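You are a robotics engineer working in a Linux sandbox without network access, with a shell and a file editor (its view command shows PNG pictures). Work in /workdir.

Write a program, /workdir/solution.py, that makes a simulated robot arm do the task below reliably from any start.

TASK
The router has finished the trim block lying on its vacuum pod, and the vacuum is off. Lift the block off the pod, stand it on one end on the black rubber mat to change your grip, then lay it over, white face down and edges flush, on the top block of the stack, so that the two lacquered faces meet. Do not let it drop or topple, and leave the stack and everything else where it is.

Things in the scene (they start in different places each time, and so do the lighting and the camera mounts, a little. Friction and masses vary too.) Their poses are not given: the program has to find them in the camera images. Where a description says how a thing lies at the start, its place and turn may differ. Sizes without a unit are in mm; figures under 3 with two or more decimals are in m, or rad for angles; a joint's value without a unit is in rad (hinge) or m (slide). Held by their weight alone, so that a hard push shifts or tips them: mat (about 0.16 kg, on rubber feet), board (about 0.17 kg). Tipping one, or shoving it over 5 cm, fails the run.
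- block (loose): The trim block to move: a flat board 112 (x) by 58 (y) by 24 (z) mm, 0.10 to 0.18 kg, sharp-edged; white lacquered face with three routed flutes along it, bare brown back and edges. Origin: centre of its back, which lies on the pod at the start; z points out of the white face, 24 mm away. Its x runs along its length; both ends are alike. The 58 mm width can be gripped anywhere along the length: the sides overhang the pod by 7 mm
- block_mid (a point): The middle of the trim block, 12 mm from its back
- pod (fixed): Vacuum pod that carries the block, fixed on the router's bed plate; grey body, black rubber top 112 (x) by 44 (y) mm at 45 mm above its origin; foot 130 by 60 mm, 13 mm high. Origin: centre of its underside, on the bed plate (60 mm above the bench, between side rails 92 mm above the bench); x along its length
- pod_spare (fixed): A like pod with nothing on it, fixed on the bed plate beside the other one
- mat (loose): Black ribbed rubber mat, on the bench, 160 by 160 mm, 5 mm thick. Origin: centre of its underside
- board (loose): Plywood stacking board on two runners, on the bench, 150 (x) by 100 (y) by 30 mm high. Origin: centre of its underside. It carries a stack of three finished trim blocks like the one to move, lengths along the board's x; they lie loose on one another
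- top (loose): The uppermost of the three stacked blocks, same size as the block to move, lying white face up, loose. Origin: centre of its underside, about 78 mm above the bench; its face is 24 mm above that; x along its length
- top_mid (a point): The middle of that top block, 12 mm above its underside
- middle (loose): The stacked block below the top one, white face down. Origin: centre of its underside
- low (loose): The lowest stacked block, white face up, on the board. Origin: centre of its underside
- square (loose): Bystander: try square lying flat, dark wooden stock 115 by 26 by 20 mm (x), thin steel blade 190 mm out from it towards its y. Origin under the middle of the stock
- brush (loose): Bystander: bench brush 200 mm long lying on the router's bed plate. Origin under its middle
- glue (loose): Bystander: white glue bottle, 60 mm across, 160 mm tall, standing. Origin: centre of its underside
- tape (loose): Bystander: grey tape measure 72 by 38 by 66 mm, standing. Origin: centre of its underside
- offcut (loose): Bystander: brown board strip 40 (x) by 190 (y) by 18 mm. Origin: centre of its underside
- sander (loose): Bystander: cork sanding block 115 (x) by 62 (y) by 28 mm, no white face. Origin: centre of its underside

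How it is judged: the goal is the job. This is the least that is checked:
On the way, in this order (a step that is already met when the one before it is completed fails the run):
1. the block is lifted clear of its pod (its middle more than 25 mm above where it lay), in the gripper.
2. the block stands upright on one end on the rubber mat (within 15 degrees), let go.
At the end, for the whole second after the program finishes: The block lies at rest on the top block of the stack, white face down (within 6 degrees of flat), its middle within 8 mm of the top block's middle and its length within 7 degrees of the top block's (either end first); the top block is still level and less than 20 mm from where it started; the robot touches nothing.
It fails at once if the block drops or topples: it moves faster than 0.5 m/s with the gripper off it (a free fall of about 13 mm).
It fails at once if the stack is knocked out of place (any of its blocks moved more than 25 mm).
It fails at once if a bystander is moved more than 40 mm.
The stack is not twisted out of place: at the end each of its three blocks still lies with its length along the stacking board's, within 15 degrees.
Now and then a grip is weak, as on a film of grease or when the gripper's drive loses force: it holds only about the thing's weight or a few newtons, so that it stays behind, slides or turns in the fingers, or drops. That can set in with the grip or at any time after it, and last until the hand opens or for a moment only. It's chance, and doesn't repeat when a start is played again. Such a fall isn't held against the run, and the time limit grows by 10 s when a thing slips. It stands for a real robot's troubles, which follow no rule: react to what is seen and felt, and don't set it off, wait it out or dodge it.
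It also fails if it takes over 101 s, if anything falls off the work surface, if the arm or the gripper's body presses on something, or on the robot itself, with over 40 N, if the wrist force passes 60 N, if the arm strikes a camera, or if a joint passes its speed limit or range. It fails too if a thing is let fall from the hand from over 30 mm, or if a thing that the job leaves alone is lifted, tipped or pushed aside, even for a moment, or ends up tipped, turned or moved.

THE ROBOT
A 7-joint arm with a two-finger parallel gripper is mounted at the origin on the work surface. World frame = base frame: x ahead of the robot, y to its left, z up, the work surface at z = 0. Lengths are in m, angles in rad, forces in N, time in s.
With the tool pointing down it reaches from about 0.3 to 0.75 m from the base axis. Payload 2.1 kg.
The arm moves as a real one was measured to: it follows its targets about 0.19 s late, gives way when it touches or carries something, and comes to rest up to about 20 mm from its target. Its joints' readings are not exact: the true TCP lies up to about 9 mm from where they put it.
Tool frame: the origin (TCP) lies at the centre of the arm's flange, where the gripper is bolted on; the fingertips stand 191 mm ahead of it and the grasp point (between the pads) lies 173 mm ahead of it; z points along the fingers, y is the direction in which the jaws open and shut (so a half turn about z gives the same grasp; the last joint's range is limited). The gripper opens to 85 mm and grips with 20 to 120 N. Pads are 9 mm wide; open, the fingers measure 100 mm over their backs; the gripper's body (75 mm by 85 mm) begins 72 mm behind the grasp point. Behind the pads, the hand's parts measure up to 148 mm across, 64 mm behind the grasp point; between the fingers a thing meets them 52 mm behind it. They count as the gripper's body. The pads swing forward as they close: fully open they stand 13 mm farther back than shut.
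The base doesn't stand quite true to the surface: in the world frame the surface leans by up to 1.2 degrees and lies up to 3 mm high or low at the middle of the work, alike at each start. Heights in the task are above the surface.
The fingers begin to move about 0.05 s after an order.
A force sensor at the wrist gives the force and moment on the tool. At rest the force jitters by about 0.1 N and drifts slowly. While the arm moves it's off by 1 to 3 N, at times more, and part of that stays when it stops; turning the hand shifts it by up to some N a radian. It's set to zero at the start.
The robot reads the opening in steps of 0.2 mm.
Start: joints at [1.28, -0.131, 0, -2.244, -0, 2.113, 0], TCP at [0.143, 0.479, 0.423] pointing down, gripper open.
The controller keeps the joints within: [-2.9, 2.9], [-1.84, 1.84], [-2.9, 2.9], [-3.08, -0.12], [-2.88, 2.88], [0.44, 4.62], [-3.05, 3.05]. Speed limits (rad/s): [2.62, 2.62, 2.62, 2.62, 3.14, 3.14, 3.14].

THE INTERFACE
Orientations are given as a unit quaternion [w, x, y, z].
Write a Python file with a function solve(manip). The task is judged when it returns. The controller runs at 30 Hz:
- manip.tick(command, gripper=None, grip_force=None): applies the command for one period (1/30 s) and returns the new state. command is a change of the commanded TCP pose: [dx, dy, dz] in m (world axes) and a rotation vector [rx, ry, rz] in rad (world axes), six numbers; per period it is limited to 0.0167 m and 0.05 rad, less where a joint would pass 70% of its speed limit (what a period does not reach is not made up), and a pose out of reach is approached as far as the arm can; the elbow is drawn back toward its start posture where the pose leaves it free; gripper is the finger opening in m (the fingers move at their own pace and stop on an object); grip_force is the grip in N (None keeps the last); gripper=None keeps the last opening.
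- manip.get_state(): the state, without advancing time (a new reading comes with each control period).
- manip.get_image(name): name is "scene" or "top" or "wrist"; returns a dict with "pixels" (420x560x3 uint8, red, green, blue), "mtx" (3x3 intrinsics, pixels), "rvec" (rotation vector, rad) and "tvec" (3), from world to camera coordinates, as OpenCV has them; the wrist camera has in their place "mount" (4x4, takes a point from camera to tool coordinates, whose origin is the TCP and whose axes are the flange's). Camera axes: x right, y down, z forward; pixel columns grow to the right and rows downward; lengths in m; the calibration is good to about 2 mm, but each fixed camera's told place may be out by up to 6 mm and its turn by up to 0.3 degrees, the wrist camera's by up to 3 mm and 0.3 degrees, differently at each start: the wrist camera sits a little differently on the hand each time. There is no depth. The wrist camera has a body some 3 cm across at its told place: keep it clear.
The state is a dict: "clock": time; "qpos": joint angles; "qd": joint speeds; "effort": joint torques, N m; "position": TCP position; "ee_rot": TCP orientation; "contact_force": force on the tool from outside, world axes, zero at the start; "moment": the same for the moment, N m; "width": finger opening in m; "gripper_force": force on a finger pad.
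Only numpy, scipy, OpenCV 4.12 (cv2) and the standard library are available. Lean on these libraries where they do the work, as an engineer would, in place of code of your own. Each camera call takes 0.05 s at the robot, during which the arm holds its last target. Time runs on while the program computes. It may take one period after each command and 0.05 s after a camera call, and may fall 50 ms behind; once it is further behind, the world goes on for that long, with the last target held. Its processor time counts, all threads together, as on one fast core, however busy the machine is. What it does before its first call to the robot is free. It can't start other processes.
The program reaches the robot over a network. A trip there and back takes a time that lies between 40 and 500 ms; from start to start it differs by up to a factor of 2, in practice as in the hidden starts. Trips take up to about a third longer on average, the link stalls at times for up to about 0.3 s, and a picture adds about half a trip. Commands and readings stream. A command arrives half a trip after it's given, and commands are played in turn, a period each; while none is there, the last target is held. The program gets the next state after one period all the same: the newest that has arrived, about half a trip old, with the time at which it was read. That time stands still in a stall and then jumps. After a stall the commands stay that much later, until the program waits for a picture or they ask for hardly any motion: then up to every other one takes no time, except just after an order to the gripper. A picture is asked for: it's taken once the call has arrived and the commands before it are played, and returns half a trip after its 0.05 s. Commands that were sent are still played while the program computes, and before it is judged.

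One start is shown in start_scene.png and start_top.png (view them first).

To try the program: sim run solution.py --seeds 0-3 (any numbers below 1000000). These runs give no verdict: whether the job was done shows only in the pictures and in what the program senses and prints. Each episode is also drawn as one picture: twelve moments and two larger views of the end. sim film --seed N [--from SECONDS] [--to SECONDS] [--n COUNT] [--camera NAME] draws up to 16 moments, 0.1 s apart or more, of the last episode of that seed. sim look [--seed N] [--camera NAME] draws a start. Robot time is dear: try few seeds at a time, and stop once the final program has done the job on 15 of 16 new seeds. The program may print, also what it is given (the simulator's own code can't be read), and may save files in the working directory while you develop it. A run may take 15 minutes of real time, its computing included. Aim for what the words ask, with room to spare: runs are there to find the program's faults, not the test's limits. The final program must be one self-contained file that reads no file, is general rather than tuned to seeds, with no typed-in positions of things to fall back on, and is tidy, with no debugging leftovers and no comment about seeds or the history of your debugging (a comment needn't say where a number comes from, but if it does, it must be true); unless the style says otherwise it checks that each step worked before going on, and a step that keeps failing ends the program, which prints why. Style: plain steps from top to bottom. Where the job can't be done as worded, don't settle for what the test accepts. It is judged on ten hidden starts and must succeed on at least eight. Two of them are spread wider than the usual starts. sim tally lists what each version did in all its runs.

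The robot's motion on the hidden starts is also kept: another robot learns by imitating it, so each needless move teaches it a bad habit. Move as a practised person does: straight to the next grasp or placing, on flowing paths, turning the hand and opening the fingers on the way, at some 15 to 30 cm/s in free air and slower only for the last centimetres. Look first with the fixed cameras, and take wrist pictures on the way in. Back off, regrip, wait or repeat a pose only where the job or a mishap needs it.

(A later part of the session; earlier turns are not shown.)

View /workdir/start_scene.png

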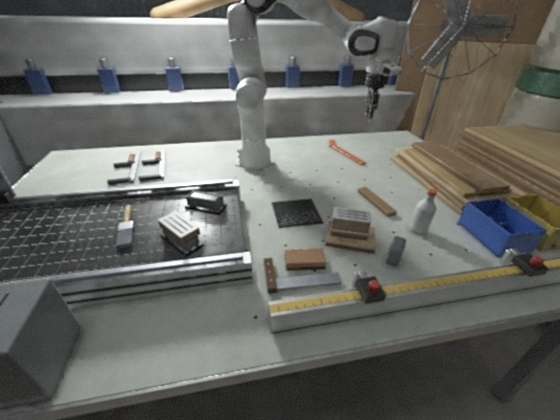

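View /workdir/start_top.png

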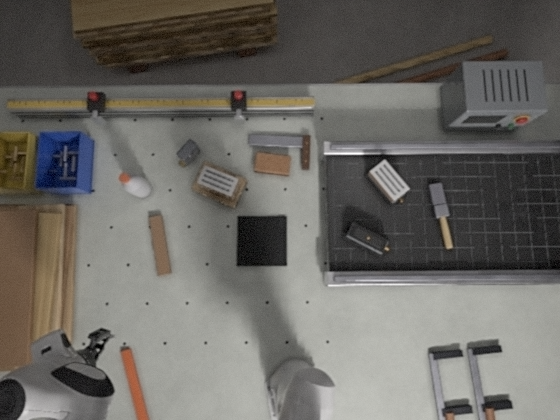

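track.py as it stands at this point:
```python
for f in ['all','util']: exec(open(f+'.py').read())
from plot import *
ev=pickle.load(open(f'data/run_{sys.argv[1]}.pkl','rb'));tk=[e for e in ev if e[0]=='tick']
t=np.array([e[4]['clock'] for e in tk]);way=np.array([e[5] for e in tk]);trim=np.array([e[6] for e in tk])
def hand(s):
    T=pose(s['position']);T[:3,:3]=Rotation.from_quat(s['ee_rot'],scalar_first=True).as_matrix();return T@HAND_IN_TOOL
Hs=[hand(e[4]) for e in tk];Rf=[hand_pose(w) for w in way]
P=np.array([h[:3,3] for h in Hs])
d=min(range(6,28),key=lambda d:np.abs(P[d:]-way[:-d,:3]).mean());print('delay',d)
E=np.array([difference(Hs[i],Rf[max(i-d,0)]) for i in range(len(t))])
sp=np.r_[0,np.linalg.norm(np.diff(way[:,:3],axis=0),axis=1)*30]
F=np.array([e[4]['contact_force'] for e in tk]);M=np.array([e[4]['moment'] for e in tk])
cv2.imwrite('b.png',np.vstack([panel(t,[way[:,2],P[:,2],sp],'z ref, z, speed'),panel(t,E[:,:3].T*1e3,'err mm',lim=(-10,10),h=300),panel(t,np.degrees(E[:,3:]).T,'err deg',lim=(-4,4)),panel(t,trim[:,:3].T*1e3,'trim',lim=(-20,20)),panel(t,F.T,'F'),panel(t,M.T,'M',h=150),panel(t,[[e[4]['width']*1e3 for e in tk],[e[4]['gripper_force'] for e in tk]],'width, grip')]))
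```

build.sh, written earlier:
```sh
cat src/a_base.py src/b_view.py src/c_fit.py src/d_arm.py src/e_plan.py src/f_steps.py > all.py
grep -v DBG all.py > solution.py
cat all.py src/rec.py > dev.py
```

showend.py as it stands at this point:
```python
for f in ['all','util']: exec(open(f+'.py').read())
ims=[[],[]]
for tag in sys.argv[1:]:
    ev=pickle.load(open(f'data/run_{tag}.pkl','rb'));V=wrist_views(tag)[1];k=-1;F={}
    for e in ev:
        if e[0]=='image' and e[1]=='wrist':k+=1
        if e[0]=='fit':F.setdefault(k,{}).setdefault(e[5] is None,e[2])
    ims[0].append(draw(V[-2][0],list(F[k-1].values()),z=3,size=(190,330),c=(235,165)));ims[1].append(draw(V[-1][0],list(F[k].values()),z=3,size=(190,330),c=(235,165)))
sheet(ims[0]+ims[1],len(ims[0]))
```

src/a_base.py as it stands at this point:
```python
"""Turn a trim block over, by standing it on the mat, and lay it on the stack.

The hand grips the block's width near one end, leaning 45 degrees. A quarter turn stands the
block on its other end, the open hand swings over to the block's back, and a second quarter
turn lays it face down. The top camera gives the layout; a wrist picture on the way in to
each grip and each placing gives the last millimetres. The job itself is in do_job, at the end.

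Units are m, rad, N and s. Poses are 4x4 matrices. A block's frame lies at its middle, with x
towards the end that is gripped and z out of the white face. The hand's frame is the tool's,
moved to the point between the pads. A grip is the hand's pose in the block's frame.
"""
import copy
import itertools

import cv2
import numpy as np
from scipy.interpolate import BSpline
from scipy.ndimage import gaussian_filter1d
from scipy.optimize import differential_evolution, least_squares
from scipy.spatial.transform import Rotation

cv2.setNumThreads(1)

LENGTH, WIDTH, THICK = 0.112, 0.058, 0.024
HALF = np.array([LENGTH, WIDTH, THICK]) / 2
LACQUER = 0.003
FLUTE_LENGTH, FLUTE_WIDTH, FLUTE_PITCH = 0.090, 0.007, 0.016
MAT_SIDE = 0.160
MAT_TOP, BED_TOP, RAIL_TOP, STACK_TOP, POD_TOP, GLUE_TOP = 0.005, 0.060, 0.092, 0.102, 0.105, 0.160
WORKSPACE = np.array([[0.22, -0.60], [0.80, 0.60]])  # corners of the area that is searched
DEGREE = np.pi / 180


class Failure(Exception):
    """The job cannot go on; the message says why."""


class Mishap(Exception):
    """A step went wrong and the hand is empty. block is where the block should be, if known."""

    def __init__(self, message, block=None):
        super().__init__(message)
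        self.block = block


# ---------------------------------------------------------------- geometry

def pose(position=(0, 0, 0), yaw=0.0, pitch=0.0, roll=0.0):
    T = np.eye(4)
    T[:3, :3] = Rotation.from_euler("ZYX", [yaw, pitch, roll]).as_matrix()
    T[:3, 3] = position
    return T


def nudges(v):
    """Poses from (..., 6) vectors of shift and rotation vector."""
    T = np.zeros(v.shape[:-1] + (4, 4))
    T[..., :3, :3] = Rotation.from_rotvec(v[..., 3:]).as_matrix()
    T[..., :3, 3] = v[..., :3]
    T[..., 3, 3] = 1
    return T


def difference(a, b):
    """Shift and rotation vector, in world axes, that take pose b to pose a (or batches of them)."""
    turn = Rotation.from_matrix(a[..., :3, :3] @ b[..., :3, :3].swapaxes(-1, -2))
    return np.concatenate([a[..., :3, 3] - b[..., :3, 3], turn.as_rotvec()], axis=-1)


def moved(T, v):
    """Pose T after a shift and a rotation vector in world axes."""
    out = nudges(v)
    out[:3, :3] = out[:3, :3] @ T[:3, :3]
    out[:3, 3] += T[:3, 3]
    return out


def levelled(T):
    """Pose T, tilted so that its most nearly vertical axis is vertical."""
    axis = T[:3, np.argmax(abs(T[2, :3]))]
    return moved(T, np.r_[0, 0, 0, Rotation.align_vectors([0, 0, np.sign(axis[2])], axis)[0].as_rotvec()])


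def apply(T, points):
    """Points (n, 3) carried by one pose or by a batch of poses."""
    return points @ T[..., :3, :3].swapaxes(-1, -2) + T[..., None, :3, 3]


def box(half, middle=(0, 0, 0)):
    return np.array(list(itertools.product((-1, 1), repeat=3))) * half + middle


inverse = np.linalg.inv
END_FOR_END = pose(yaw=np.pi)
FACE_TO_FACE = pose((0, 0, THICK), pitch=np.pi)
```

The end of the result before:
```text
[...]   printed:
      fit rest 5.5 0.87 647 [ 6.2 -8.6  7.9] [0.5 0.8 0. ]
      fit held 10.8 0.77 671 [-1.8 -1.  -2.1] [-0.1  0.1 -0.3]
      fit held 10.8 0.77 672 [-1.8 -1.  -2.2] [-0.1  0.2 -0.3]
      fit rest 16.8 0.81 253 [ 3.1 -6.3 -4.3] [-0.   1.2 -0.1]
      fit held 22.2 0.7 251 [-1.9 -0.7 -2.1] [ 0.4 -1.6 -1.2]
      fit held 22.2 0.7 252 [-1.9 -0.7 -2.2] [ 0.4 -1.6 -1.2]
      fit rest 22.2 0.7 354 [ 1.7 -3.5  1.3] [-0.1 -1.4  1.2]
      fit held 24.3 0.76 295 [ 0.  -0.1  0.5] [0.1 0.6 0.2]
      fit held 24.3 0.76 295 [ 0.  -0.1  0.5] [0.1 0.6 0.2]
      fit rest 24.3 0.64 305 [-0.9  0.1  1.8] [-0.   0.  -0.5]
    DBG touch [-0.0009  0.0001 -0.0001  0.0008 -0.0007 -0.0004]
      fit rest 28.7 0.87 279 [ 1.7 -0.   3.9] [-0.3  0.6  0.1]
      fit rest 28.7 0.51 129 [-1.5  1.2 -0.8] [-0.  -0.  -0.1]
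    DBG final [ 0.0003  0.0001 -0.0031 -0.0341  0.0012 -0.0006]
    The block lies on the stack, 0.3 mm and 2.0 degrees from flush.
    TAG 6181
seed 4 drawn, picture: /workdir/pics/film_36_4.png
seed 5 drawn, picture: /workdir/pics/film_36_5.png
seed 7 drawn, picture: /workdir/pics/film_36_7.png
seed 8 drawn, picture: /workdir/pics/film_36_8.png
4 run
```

```bash
cd /workdir; cp data/run_41655.pkl data/run_d4.pkl; cp data/run_38129.pkl data/run_d5.pkl; cp data/run_37133.pkl data/run_d7.pkl; cp data/run_6181.pkl data/run_d8.pkl; cat > showend.py <<'E'
for f in ['all','util']: exec(open(f+'.py').read())
ims=[[],[]]
for tag in sys.argv[1:]:
    ev=pickle.load(open(f'data/run_{tag}.pkl','rb'));V=wrist_views(tag)[1];k=-1;F={}
    for e in ev:
        if e[0]=='image' and e[1]=='wrist':k+=1
        if e[0]=='fit':F.setdefault(k,[]).append(e[2])
    ims[0].append(draw(V[-2][0],[F[k-1][0],F[k-1][-1]],z=3,size=(180,220),c=(232,215)));ims[1].append(draw(V[-1][0],F[k][:1],z=3,size=(180,220),c=(232,175)))
sheet(ims[0]+ims[1],len(ims[0]))
E
python3 showend.py d4 d5 d7 d8; python3 track.py d4
```

View /workdir/a.png

View /workdir/b.png

```text
delay 15
```

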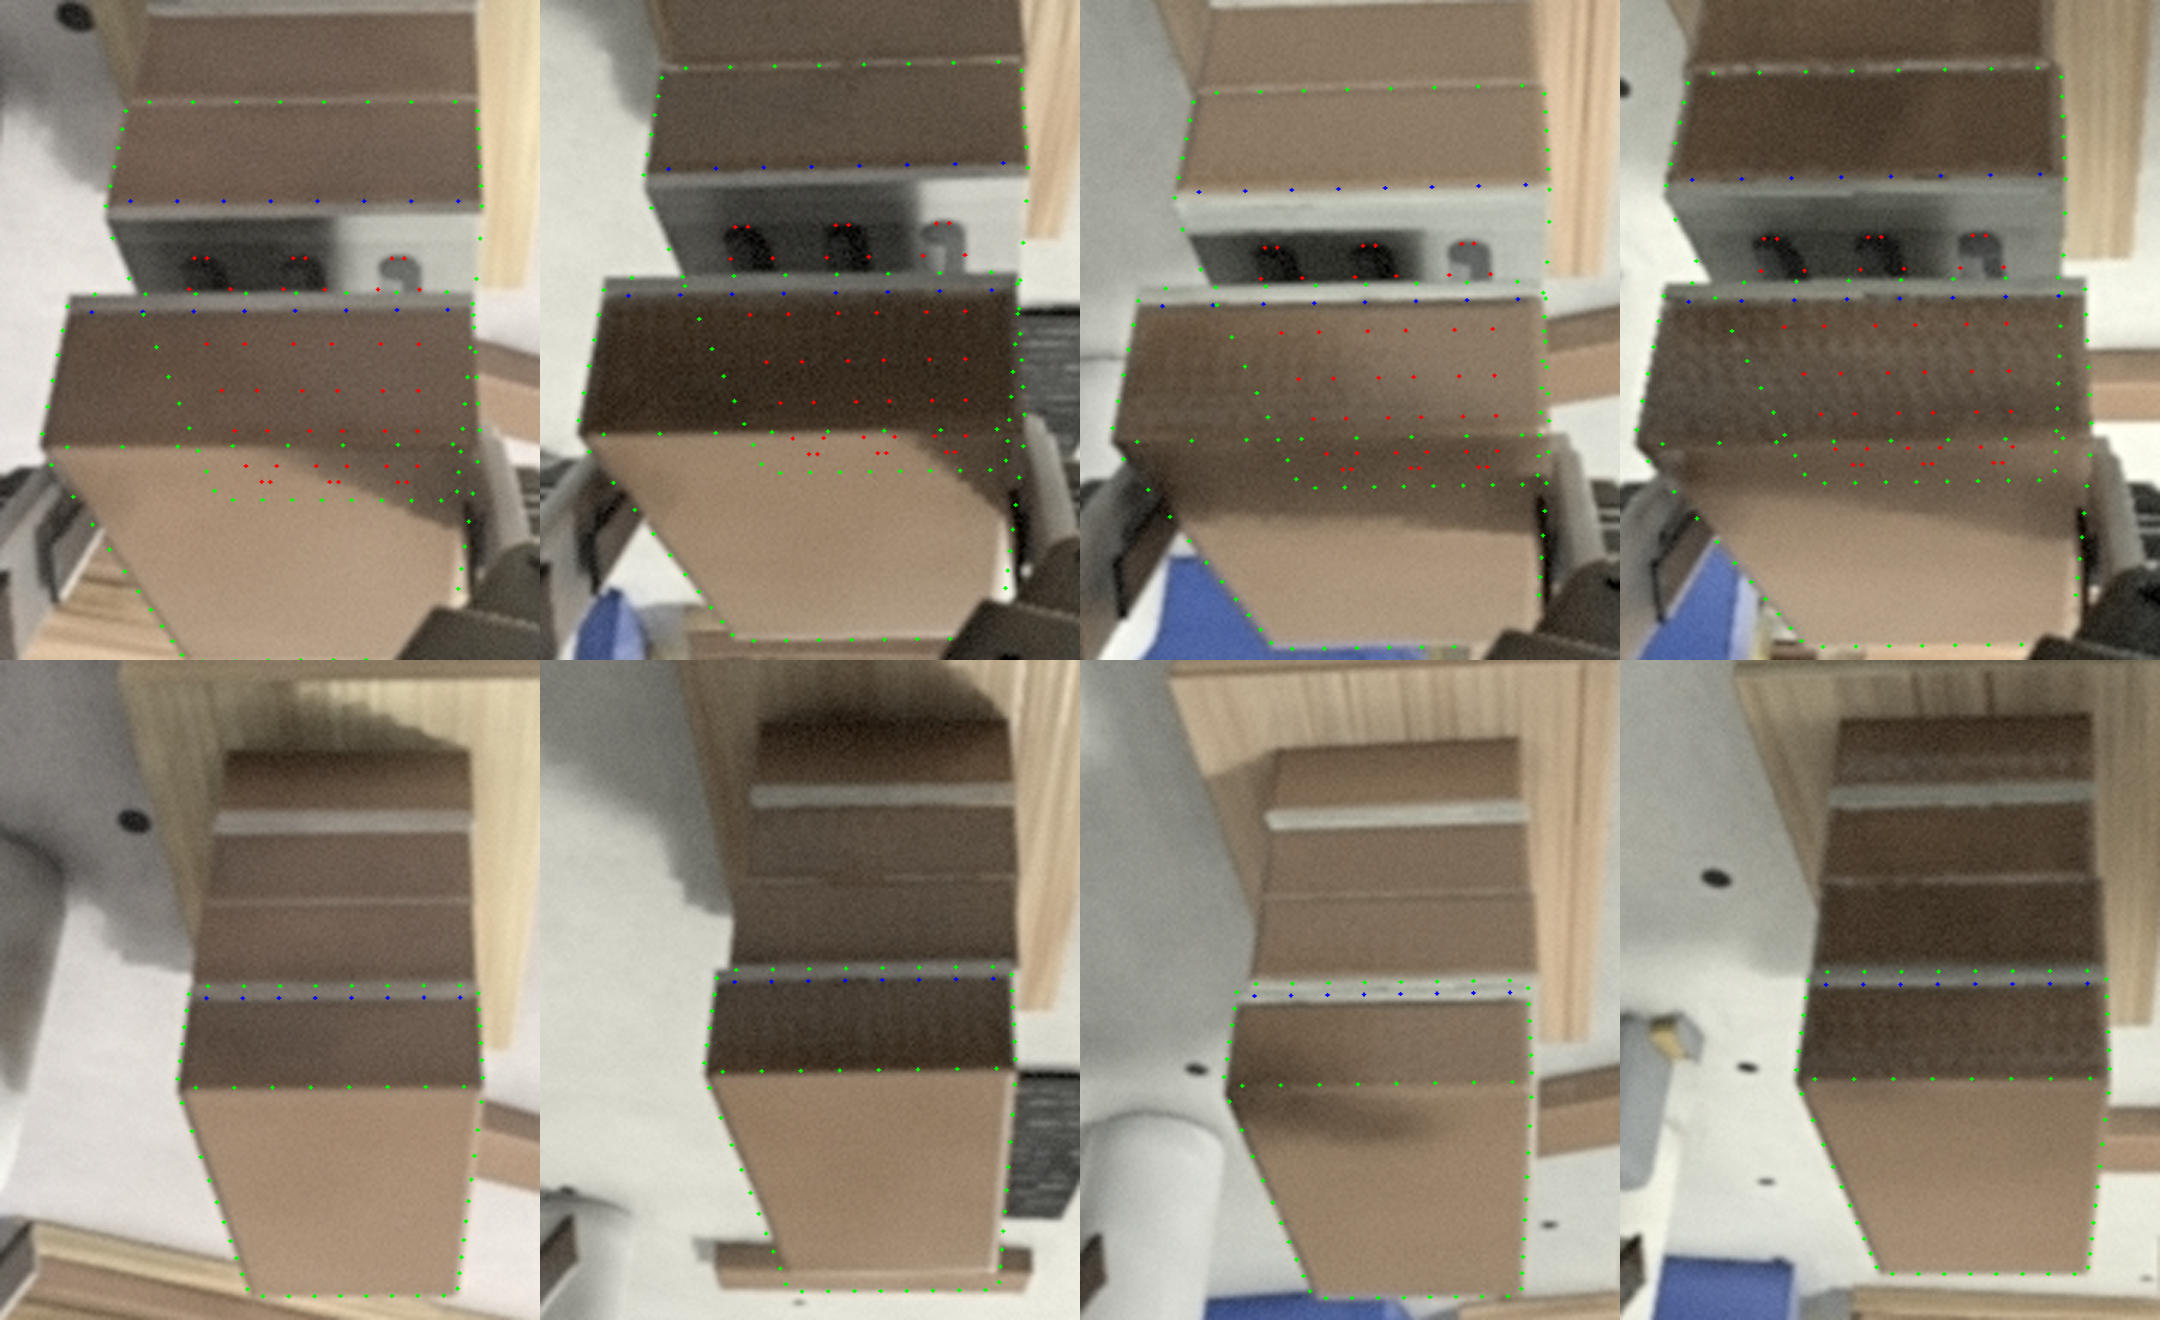

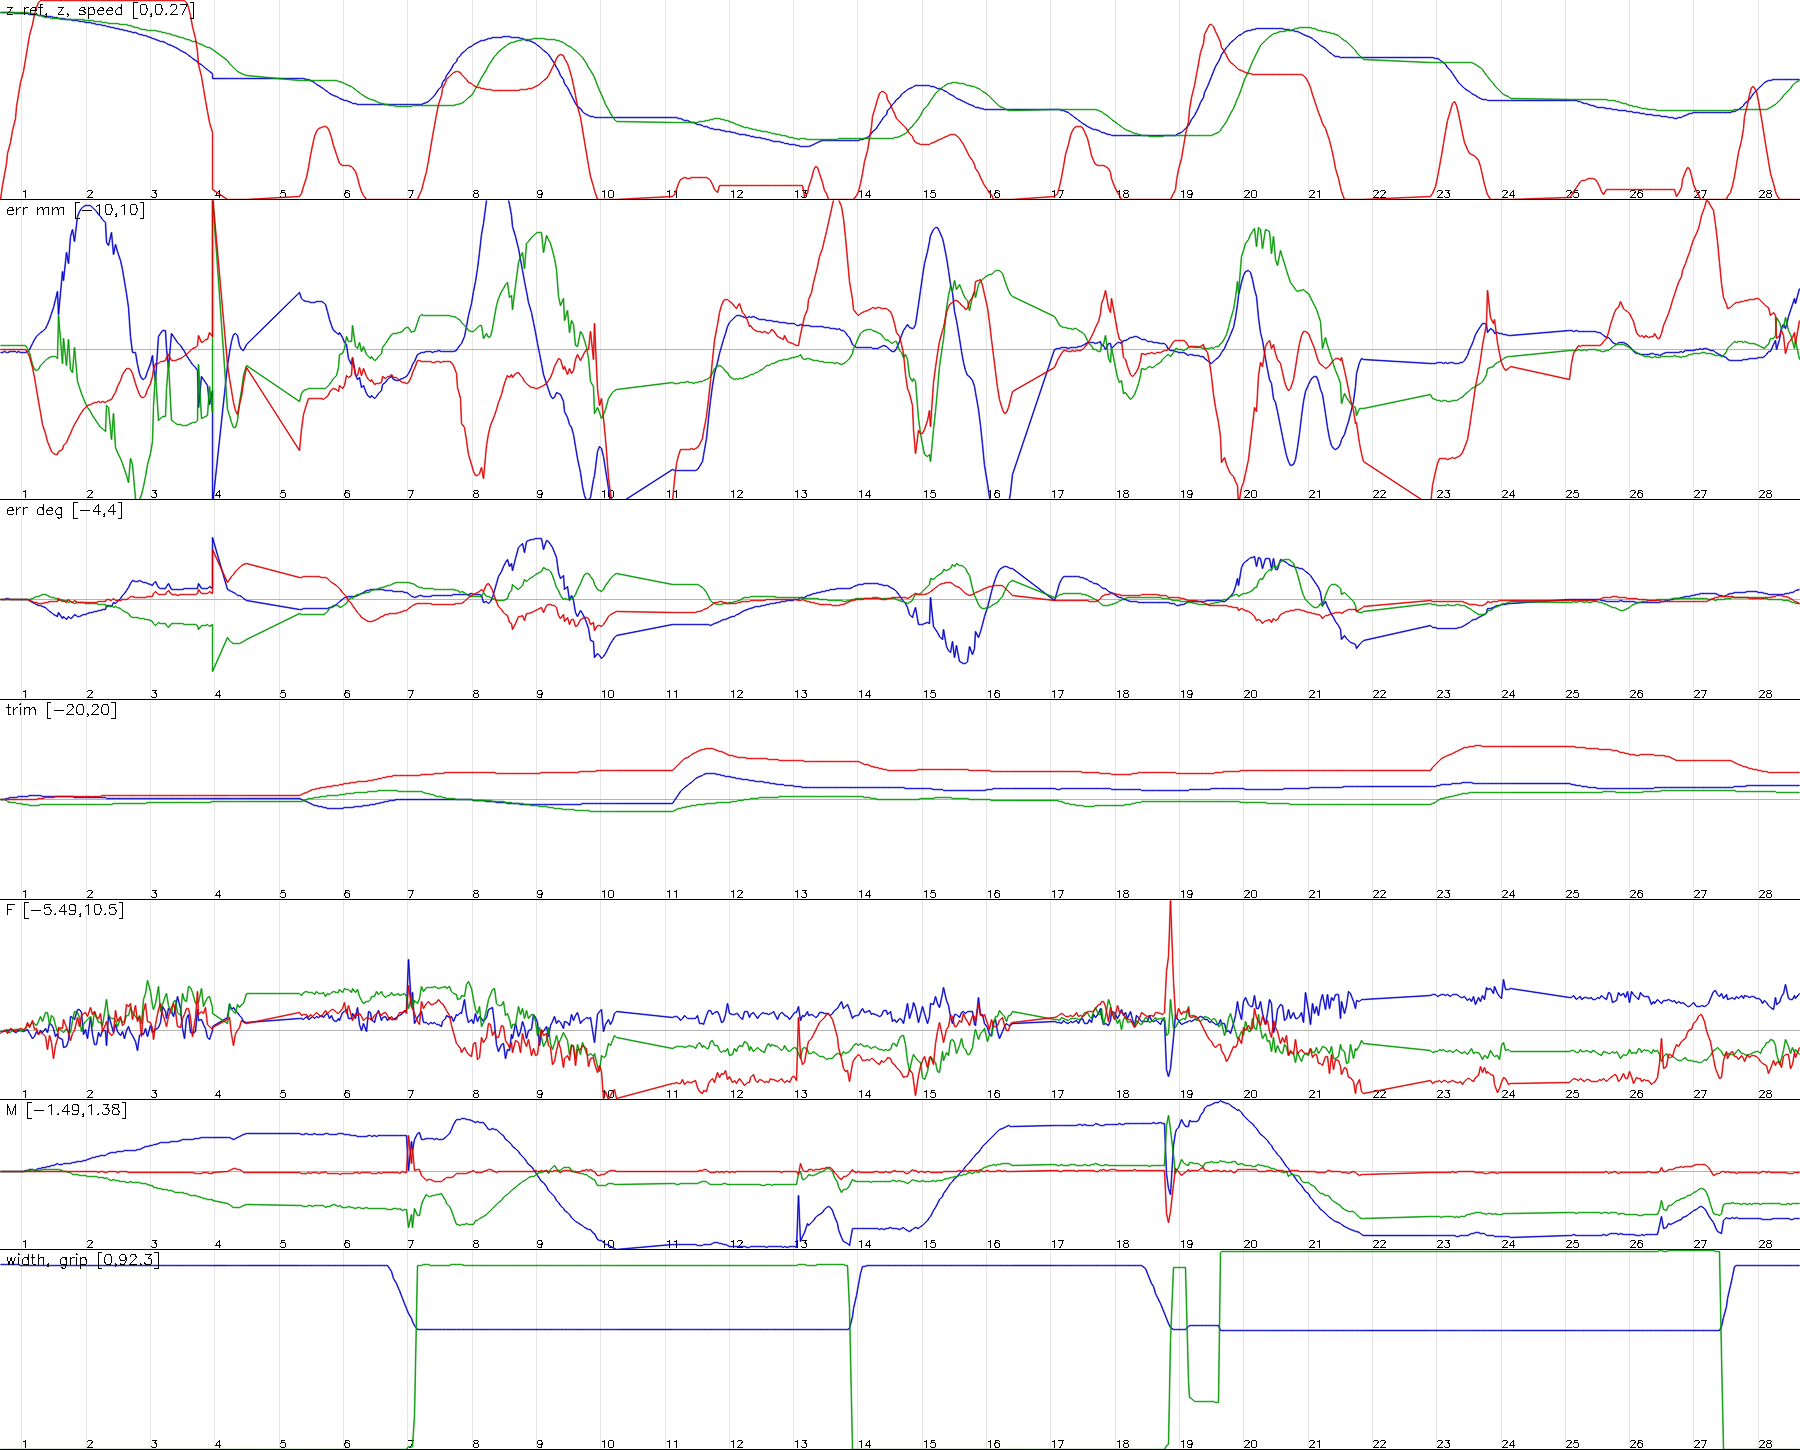

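```bash
cd /workdir; cat > src/side.py <<'E'
_cf=check_flush
def check_flush(arm,cell,block):
    _cf(arm,cell,block)
    w=arm.way.copy();c=cell.stack[:3,3];b=np.arctan2(c[1],c[0])
    yaw=min((w[3]+np.pi/2,w[3]-np.pi/2),key=lambda y:abs(y-b))
    g=np.r_[c[0],c[1],.175,yaw,-.7,0];g[:2]-=.0*np.array([np.cos(yaw),np.sin(yaw)])
    arm.move([lifted(w,.05),lifted(g,.04),g],speed=.2);arm.wait(.5);arm.look('wrist')
E
cat all.py src/side.py src/rec.py > dev2.py; sim run dev2.py --seeds 5,8 | grep -v "fit "; python3 - <<'E'
for f in ['all','util']: exec(open(f+'.py').read())
ims=[]
for t in (38129,6181):
    V=wrist_views(t)[1]
    ims+=[draw(V[-2][0],[],z=3,size=(340,260),c=(232,160)),draw(V[-1][0],[],z=3,size=(340,260),c=(240,160))]
sheet(ims,2)
E
```

View /workdir/a.png

```text
seed 5: ran (35.98 s, 1.89 s of it while the program computed)
  peaks (forces smoothed over 0.04 s; joint_speed as a share of its limit): {'wrist_N': 5.69, 'joint_speed': 0.49}
  printed:
    DBG touch [-0.0002 -0.      0.0002  0.0015 -0.0003  0.0015]
    DBG final [ 0.0012  0.      0.0006  0.0281  0.0048 -0.001 ]
    The block lies on the stack, 1.2 mm and 1.6 degrees from flush.
    TAG 38129
seed 8: ran (33.88 s, 1.77 s of it while the program computed)
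  peaks (forces smoothed over 0.04 s; joint_speed as a share of its limit): {'wrist_N': 4.52, 'joint_speed': 0.7}
  printed:
    DBG touch [ 0.0012  0.0001 -0.0004  0.0003 -0.0019  0.0019]
    DBG final [ 0.0016 -0.0011 -0.0024 -0.0348  0.0022  0.0066]
    The block lies on the stack, 2.0 mm and 2.0 degrees from flush.
    TAG 6181
seed 5 drawn, picture: /workdir/pics/film_38_5.png
seed 8 drawn, picture: /workdir/pics/film_38_8.png
2 run
```

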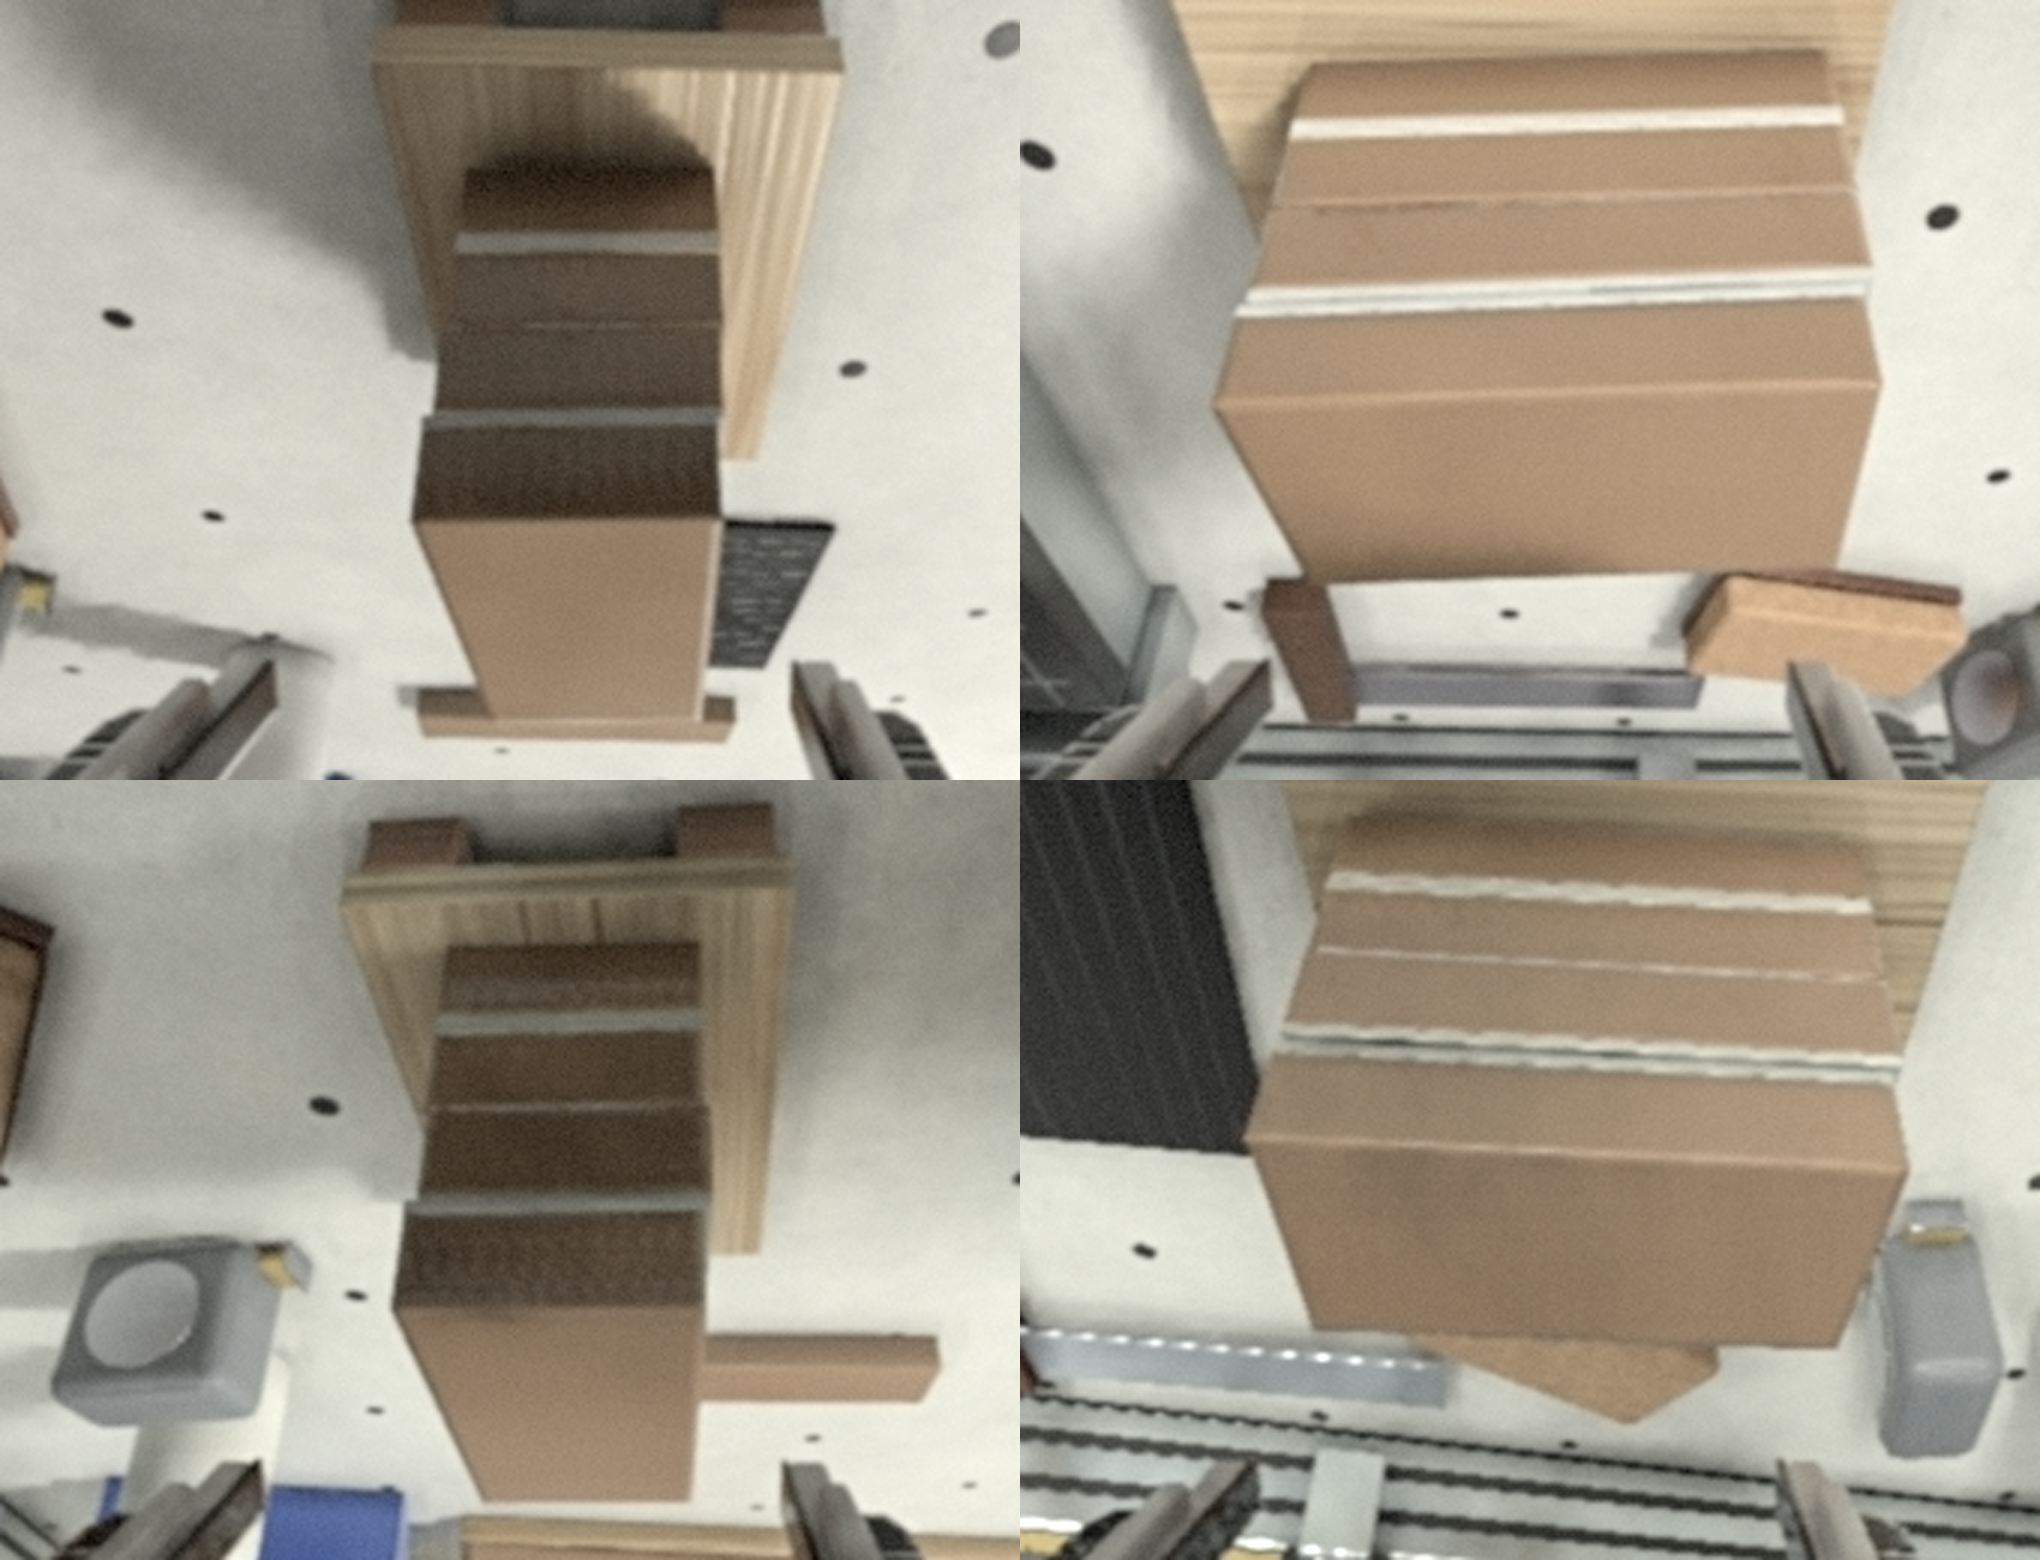

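```bash
cd /workdir; sed -i 's/^LACQUER = 0.003/LACQUER = 0.0025/' src/a_base.py; sh build.sh; cat > inject.py <<'E'
import sys,re
tags={int(m[1]):int(m[2]) for l in open('seeds.txt') if (m:=re.match(r'seed (\d+).*\t\s+(\d+) ',l))}
plan={tags[k]:v for k,v in eval(sys.argv[1]).items()}
open('dev2.py','w').write(open('dev.py').read()+f'''
_PLAN={plan}
_t0=_Rec.tick
def _t(s,c,g=None,f=None):
    n,t,dur,op=_PLAN[s.tag];a=_A[0]
    if not hasattr(s,'n'): s.n=0;s.k=0;s.was=None
    if a.held_width and not s.was: s.n+=1;s.k=0
    s.was=a.held_width;s.k+=1
    if s.n==n and a.held_width:
        if t*30<=s.k<(t+dur)*30: g=op
        elif (t+dur)*30<=s.k<(t+dur)*30+2: g=0.
    return _t0(s,c,g,f)
_Rec.tick=_t
''')
print(plan)
E
python3 inject.py "{0:(1,1.3,.3,.068),3:(2,1.4,.3,.068),10:(1,.9,.4,.0582),11:(2,1.5,.6,.0582)}"; sim run dev2.py --seeds 0,3,10,11
```

```text
{31281: (1, 1.3, 0.3, 0.068), 42271: (2, 1.4, 0.3, 0.068), 11058: (1, 0.9, 0.4, 0.0582), 53811: (2, 1.5, 0.6, 0.0582)}
seed 0: ran (46.49 s, 3.64 s of it while the program computed)
  peaks (forces smoothed over 0.04 s; joint_speed as a share of its limit): {'wrist_N': 11.18, 'joint_speed': 0.41}
  printed:
      fit rest 5.4 0.9 661 [-2.5 -4.7  7.9] [ 0.3  0.9 -0.6]
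    At 9.7 s: the block has slipped out of the fingers.
      fit rest 20.4 0.69 183 [-0.  -0.9  4.3] [-0.1  1.  -0.9]
      fit held 26.3 0.78 312 [-0.3  0.5  1.9] [ 0.2 -0.6 -0.2]
      fit held 26.3 0.78 312 [-0.4  0.5  1.9] [ 0.2 -0.6 -0.2]
      fit rest 32.0 0.81 251 [ 0.8 -1.3  1.7] [ 1.3  0.2 -0.1]
      fit held 37.7 0.74 289 [ 1.8  1.5 -2.3] [-0.4 -1.3 -1.1]
      fit held 37.7 0.74 289 [ 1.9  1.6 -2.4] [-0.5 -1.3 -1.1]
      fit rest 37.7 0.64 296 [-0.8  2.6  3.3] [-0.5 -0.8  2.3]
      fit held 40.1 0.69 250 [ 0.3  0.4 -0.4] [ 0.1 -0.2 -0.4]
      fit held 40.1 0.68 246 [ 0.3 -0.1  0.2] [0.2 0.4 0.1]
      fit rest 40.1 0.56 220 [-0.8  1.3 -0.1] [ 0.   0.1 -0.1]
    DBG touch [-0.0004  0.      0.      0.0007  0.0023 -0.0001]
      fit rest 44.8 0.75 217 [ 1.1 -0.4  4.2] [0.3 0.3 1.6]
      fit rest 44.8 0.38 28 [-0.7  0.7 -1.6] [ 0.   0.  -0.3]
    DBG final [ 0.0007 -0.0001 -0.0026 -0.0194 -0.0015 -0.0224]
    The block lies on the stack, 0.7 mm and 1.7 degrees from flush.
    TAG 31281
seed 3: ran (59.99 s, 4.27 s of it while the program computed)
  peaks (forces smoothed over 0.04 s; joint_speed as a share of its limit): {'wrist_N': 7.47, 'joint_speed': 0.5}
  printed:
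      fit rest 4.8 0.91 712 [ 6.5 -6.5  9. ] [0.3 0.7 0.3]
      fit held 10.3 0.77 674 [-2.5  0.1 -1.5] [ 0.2  0.  -0.3]
      fit held 10.3 0.77 674 [-2.6  0.1 -1.5] [ 0.2  0.  -0.3]
      fit rest 16.2 0.82 265 [ 5.4 -5.6 -6.8] [-0.1  1.3 -0.2]
    At 20.3 s: the block has slipped out of the fingers.
      fit rest 29.6 0.86 639 [5.  0.1 8.3] [-1.  -0.3  0.4]
    At 32.5 s: the block has stayed behind.
      fit rest 34.6 0.87 603 [ 0.6 -4.5 -7.4] [-1.  -0.7  0.3]
      fit held 40.3 0.74 633 [-4.   0.1  1.8] [ 0.4  0.5 -0.3]
      fit held 40.3 0.74 632 [-4.   0.1  1.8] [ 0.4  0.5 -0.3]
      fit rest 46.2 0.82 253 [-5.4 -7.2 -5.9] [ 1.5 -0.3  0.2]
      fit held 51.5 0.78 304 [-1.6 -0.4  2.3] [0.5 2.  0.4]
      fit held 51.5 0.78 303 [-1.3 -0.4  2.2] [0.4 2.  0.4]
      fit rest 51.5 0.73 420 [-10.    8.7   8. ] [-0.3  0.7 -5.5]
      fit held 53.6 0.79 307 [ 1.   0.2 -0.4] [-0.1  0.1 -0.2]
      fit held 53.6 0.79 308 [ 1.   0.1 -0.4] [-0.1  0.2 -0.2]
      fit rest 53.6 0.6 254 [ 0.5 -0.4 -2.5] [-0.   0.  -0.3]
    DBG touch [ 0.0009  0.0002  0.0017 -0.0033 -0.0019  0.0018]
      fit rest 58.0 0.74 205 [-4.5 -1.1  1.8] [ 0.2 -1.   0.4]
      fit rest 58.0 0.48 101 [ 1.4 -0.1 -0.5] [ 0.   0.  -0.4]
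    DBG final [ 0.0001 -0.0029  0.0005 -0.0306 -0.0044  0.0023]
    The block lies on the stack, 2.9 mm and 1.8 degrees from flush.
    TAG 42271
seed 10: ran (57.09 s, 6.08 s of it while the program computed)
  peaks (forces smoothed over 0.04 s; joint_speed as a share of its limit): {'wrist_N': 7.58, 'joint_speed': 0.51}
  printed:
      fit rest 5.3 0.89 656 [ -1.2 -12.2   5.7] [0.2 0.9 2.6]
    At 9.2 s: the block has slipped out of the fingers.
      fit rest 19.7 0.33 -12 [-6.3  5.7 -3.8] [-1.5 -4.2  2. ]
      fit rest 19.7 0.33 -11 [-9.   9.7 -3.5] [-0.3 -3.9  5.6]
      fit rest 19.7 0.33 -10 [-0.8  1.9  0.4] [0.9 0.1 2.6]
    At 19.7 s: the block is not where it was expected.
      fit rest 30.5 0.92 651 [  1.3 -11.7 -12.4] [0.1 0.1 1.6]
      fit held 36.2 0.77 674 [-2.8 -1.9 -3.8] [ 0.1  0.  -0.5]
      fit held 36.2 0.77 672 [-2.8 -1.9 -3.8] [ 0.1  0.1 -0.5]
      fit rest 42.6 0.81 251 [ 1.5 -4.8 -3.4] [ 1.4  1.2 -0.1]
      fit held 48.3 0.7 253 [-2.7 -1.7  0.2] [ 0.5 -0.9 -1.1]
      fit held 48.3 0.7 253 [-2.7 -1.7  0.2] [ 0.5 -0.9 -1.1]
      fit rest 48.3 0.64 292 [ 1.7 -5.4  2.6] [-0.2 -0.9  3.6]
      fit held 50.5 0.7 254 [ 0.2 -0.1 -2.2] [-0.3 -2.6  0.2]
      fit held 50.5 0.7 253 [ 0.2 -0.2 -2.3] [-0.3 -2.7  0.3]
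      fit rest 50.5 0.59 251 [ 0.4  1.4 -0.7] [-0.  -0.  -0.2]
    DBG touch [-0.0001  0.0007  0.0017  0.0041  0.0029 -0.0011]
      fit rest 55.3 0.74 209 [1.6 0.  5.3] [-0.2  0.8  0.7]
      fit rest 55.3 0.46 92 [-1.5  0.1 -1. ] [ 0.  -0.  -0.6]
    DBG final [-0.0001  0.0007 -0.0026 -0.029  -0.0051 -0.0031]
    The block lies on the stack, 0.7 mm and 1.7 degrees from flush.
    TAG 11058
seed 11: ran (60.15 s, 4.43 s of it while the program computed)
  peaks (forces smoothed over 0.04 s; joint_speed as a share of its limit): {'wrist_N': 12.96, 'joint_speed': 0.53}
  printed:
      fit rest 4.9 0.92 721 [ 8.3 -8.9  5.8] [0.3 1.  1.9]
      fit held 10.5 0.79 694 [-1.2  0.5 -5. ] [-0.  -0.1  0.1]
      fit held 10.5 0.79 694 [-1.2  0.5 -5.1] [-0.  -0.1  0.1]
      fit rest 16.6 0.82 255 [ 0.7 -5.7 -2.5] [-0.9  1.  -0.7]
    At 21.2 s: the block has slipped out of the fingers.
      fit rest 31.3 0.87 648 [5.5 8.5 7.5] [-0.4 -0.6  1.5]
      fit held 38.4 0.81 678 [-13.8   0.3 -10.5] [0.6 1.5 0.8]
      fit held 38.4 0.82 689 [-13.8   0.3 -10.7] [0.5 1.6 0.8]
    The block has moved in the fingers; standing it up as it is now held.
      fit held 40.1 0.81 673 [-0. -0. -0.] [ 0.2 -0.   0. ]
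      fit held 40.1 0.81 674 [-0. -0. -0.] [ 0.2 -0.  -0. ]
      fit rest 46.3 0.82 257 [ 2.1 -6.2 -2.7] [-0.5  1.4 -0.4]
      fit held 51.7 0.8 319 [-4.   0.9 -0.9] [ 0.2 -2.4 -0.8]
      fit held 51.7 0.8 319 [-4.   0.9 -1.3] [ 0.  -2.8 -0.8]
      fit rest 51.7 0.72 368 [-0.2 -8.2  3. ] [ 0.2  0.8 -2.9]
      fit held 53.9 0.82 336 [0.2 0.1 1. ] [-0.   1.1 -0.1]
      fit held 53.9 0.82 336 [0.2 0.1 1. ] [-0.   1.1 -0.1]
      fit rest 53.9 0.63 287 [ 1.   0.5 -0.8] [-0.   0.  -0.1]
    DBG touch [0.0002 0.0005 0.0001 0.0046 0.0018 0.0005]
      fit rest 58.4 0.83 256 [1.  1.1 2.1] [-0.3  0.7  0.4]
      fit rest 58.4 0.52 135 [-1.   1.8 -2.4] [-0.   0.   0.1]
    DBG final [ 0.0008  0.0007  0.0003  0.0024  0.0046 -0.0088]
    The block lies on the stack, 1.1 mm and 0.6 degrees from flush.
    TAG 53811
seed 0 drawn, picture: /workdir/pics/film_42_0.png
seed 3 drawn, picture: /workdir/pics/film_42_3.png
seed 10 drawn, picture: /workdir/pics/film_42_10.png
seed 11 drawn, picture: /workdir/pics/film_42_11.png
4 run
```

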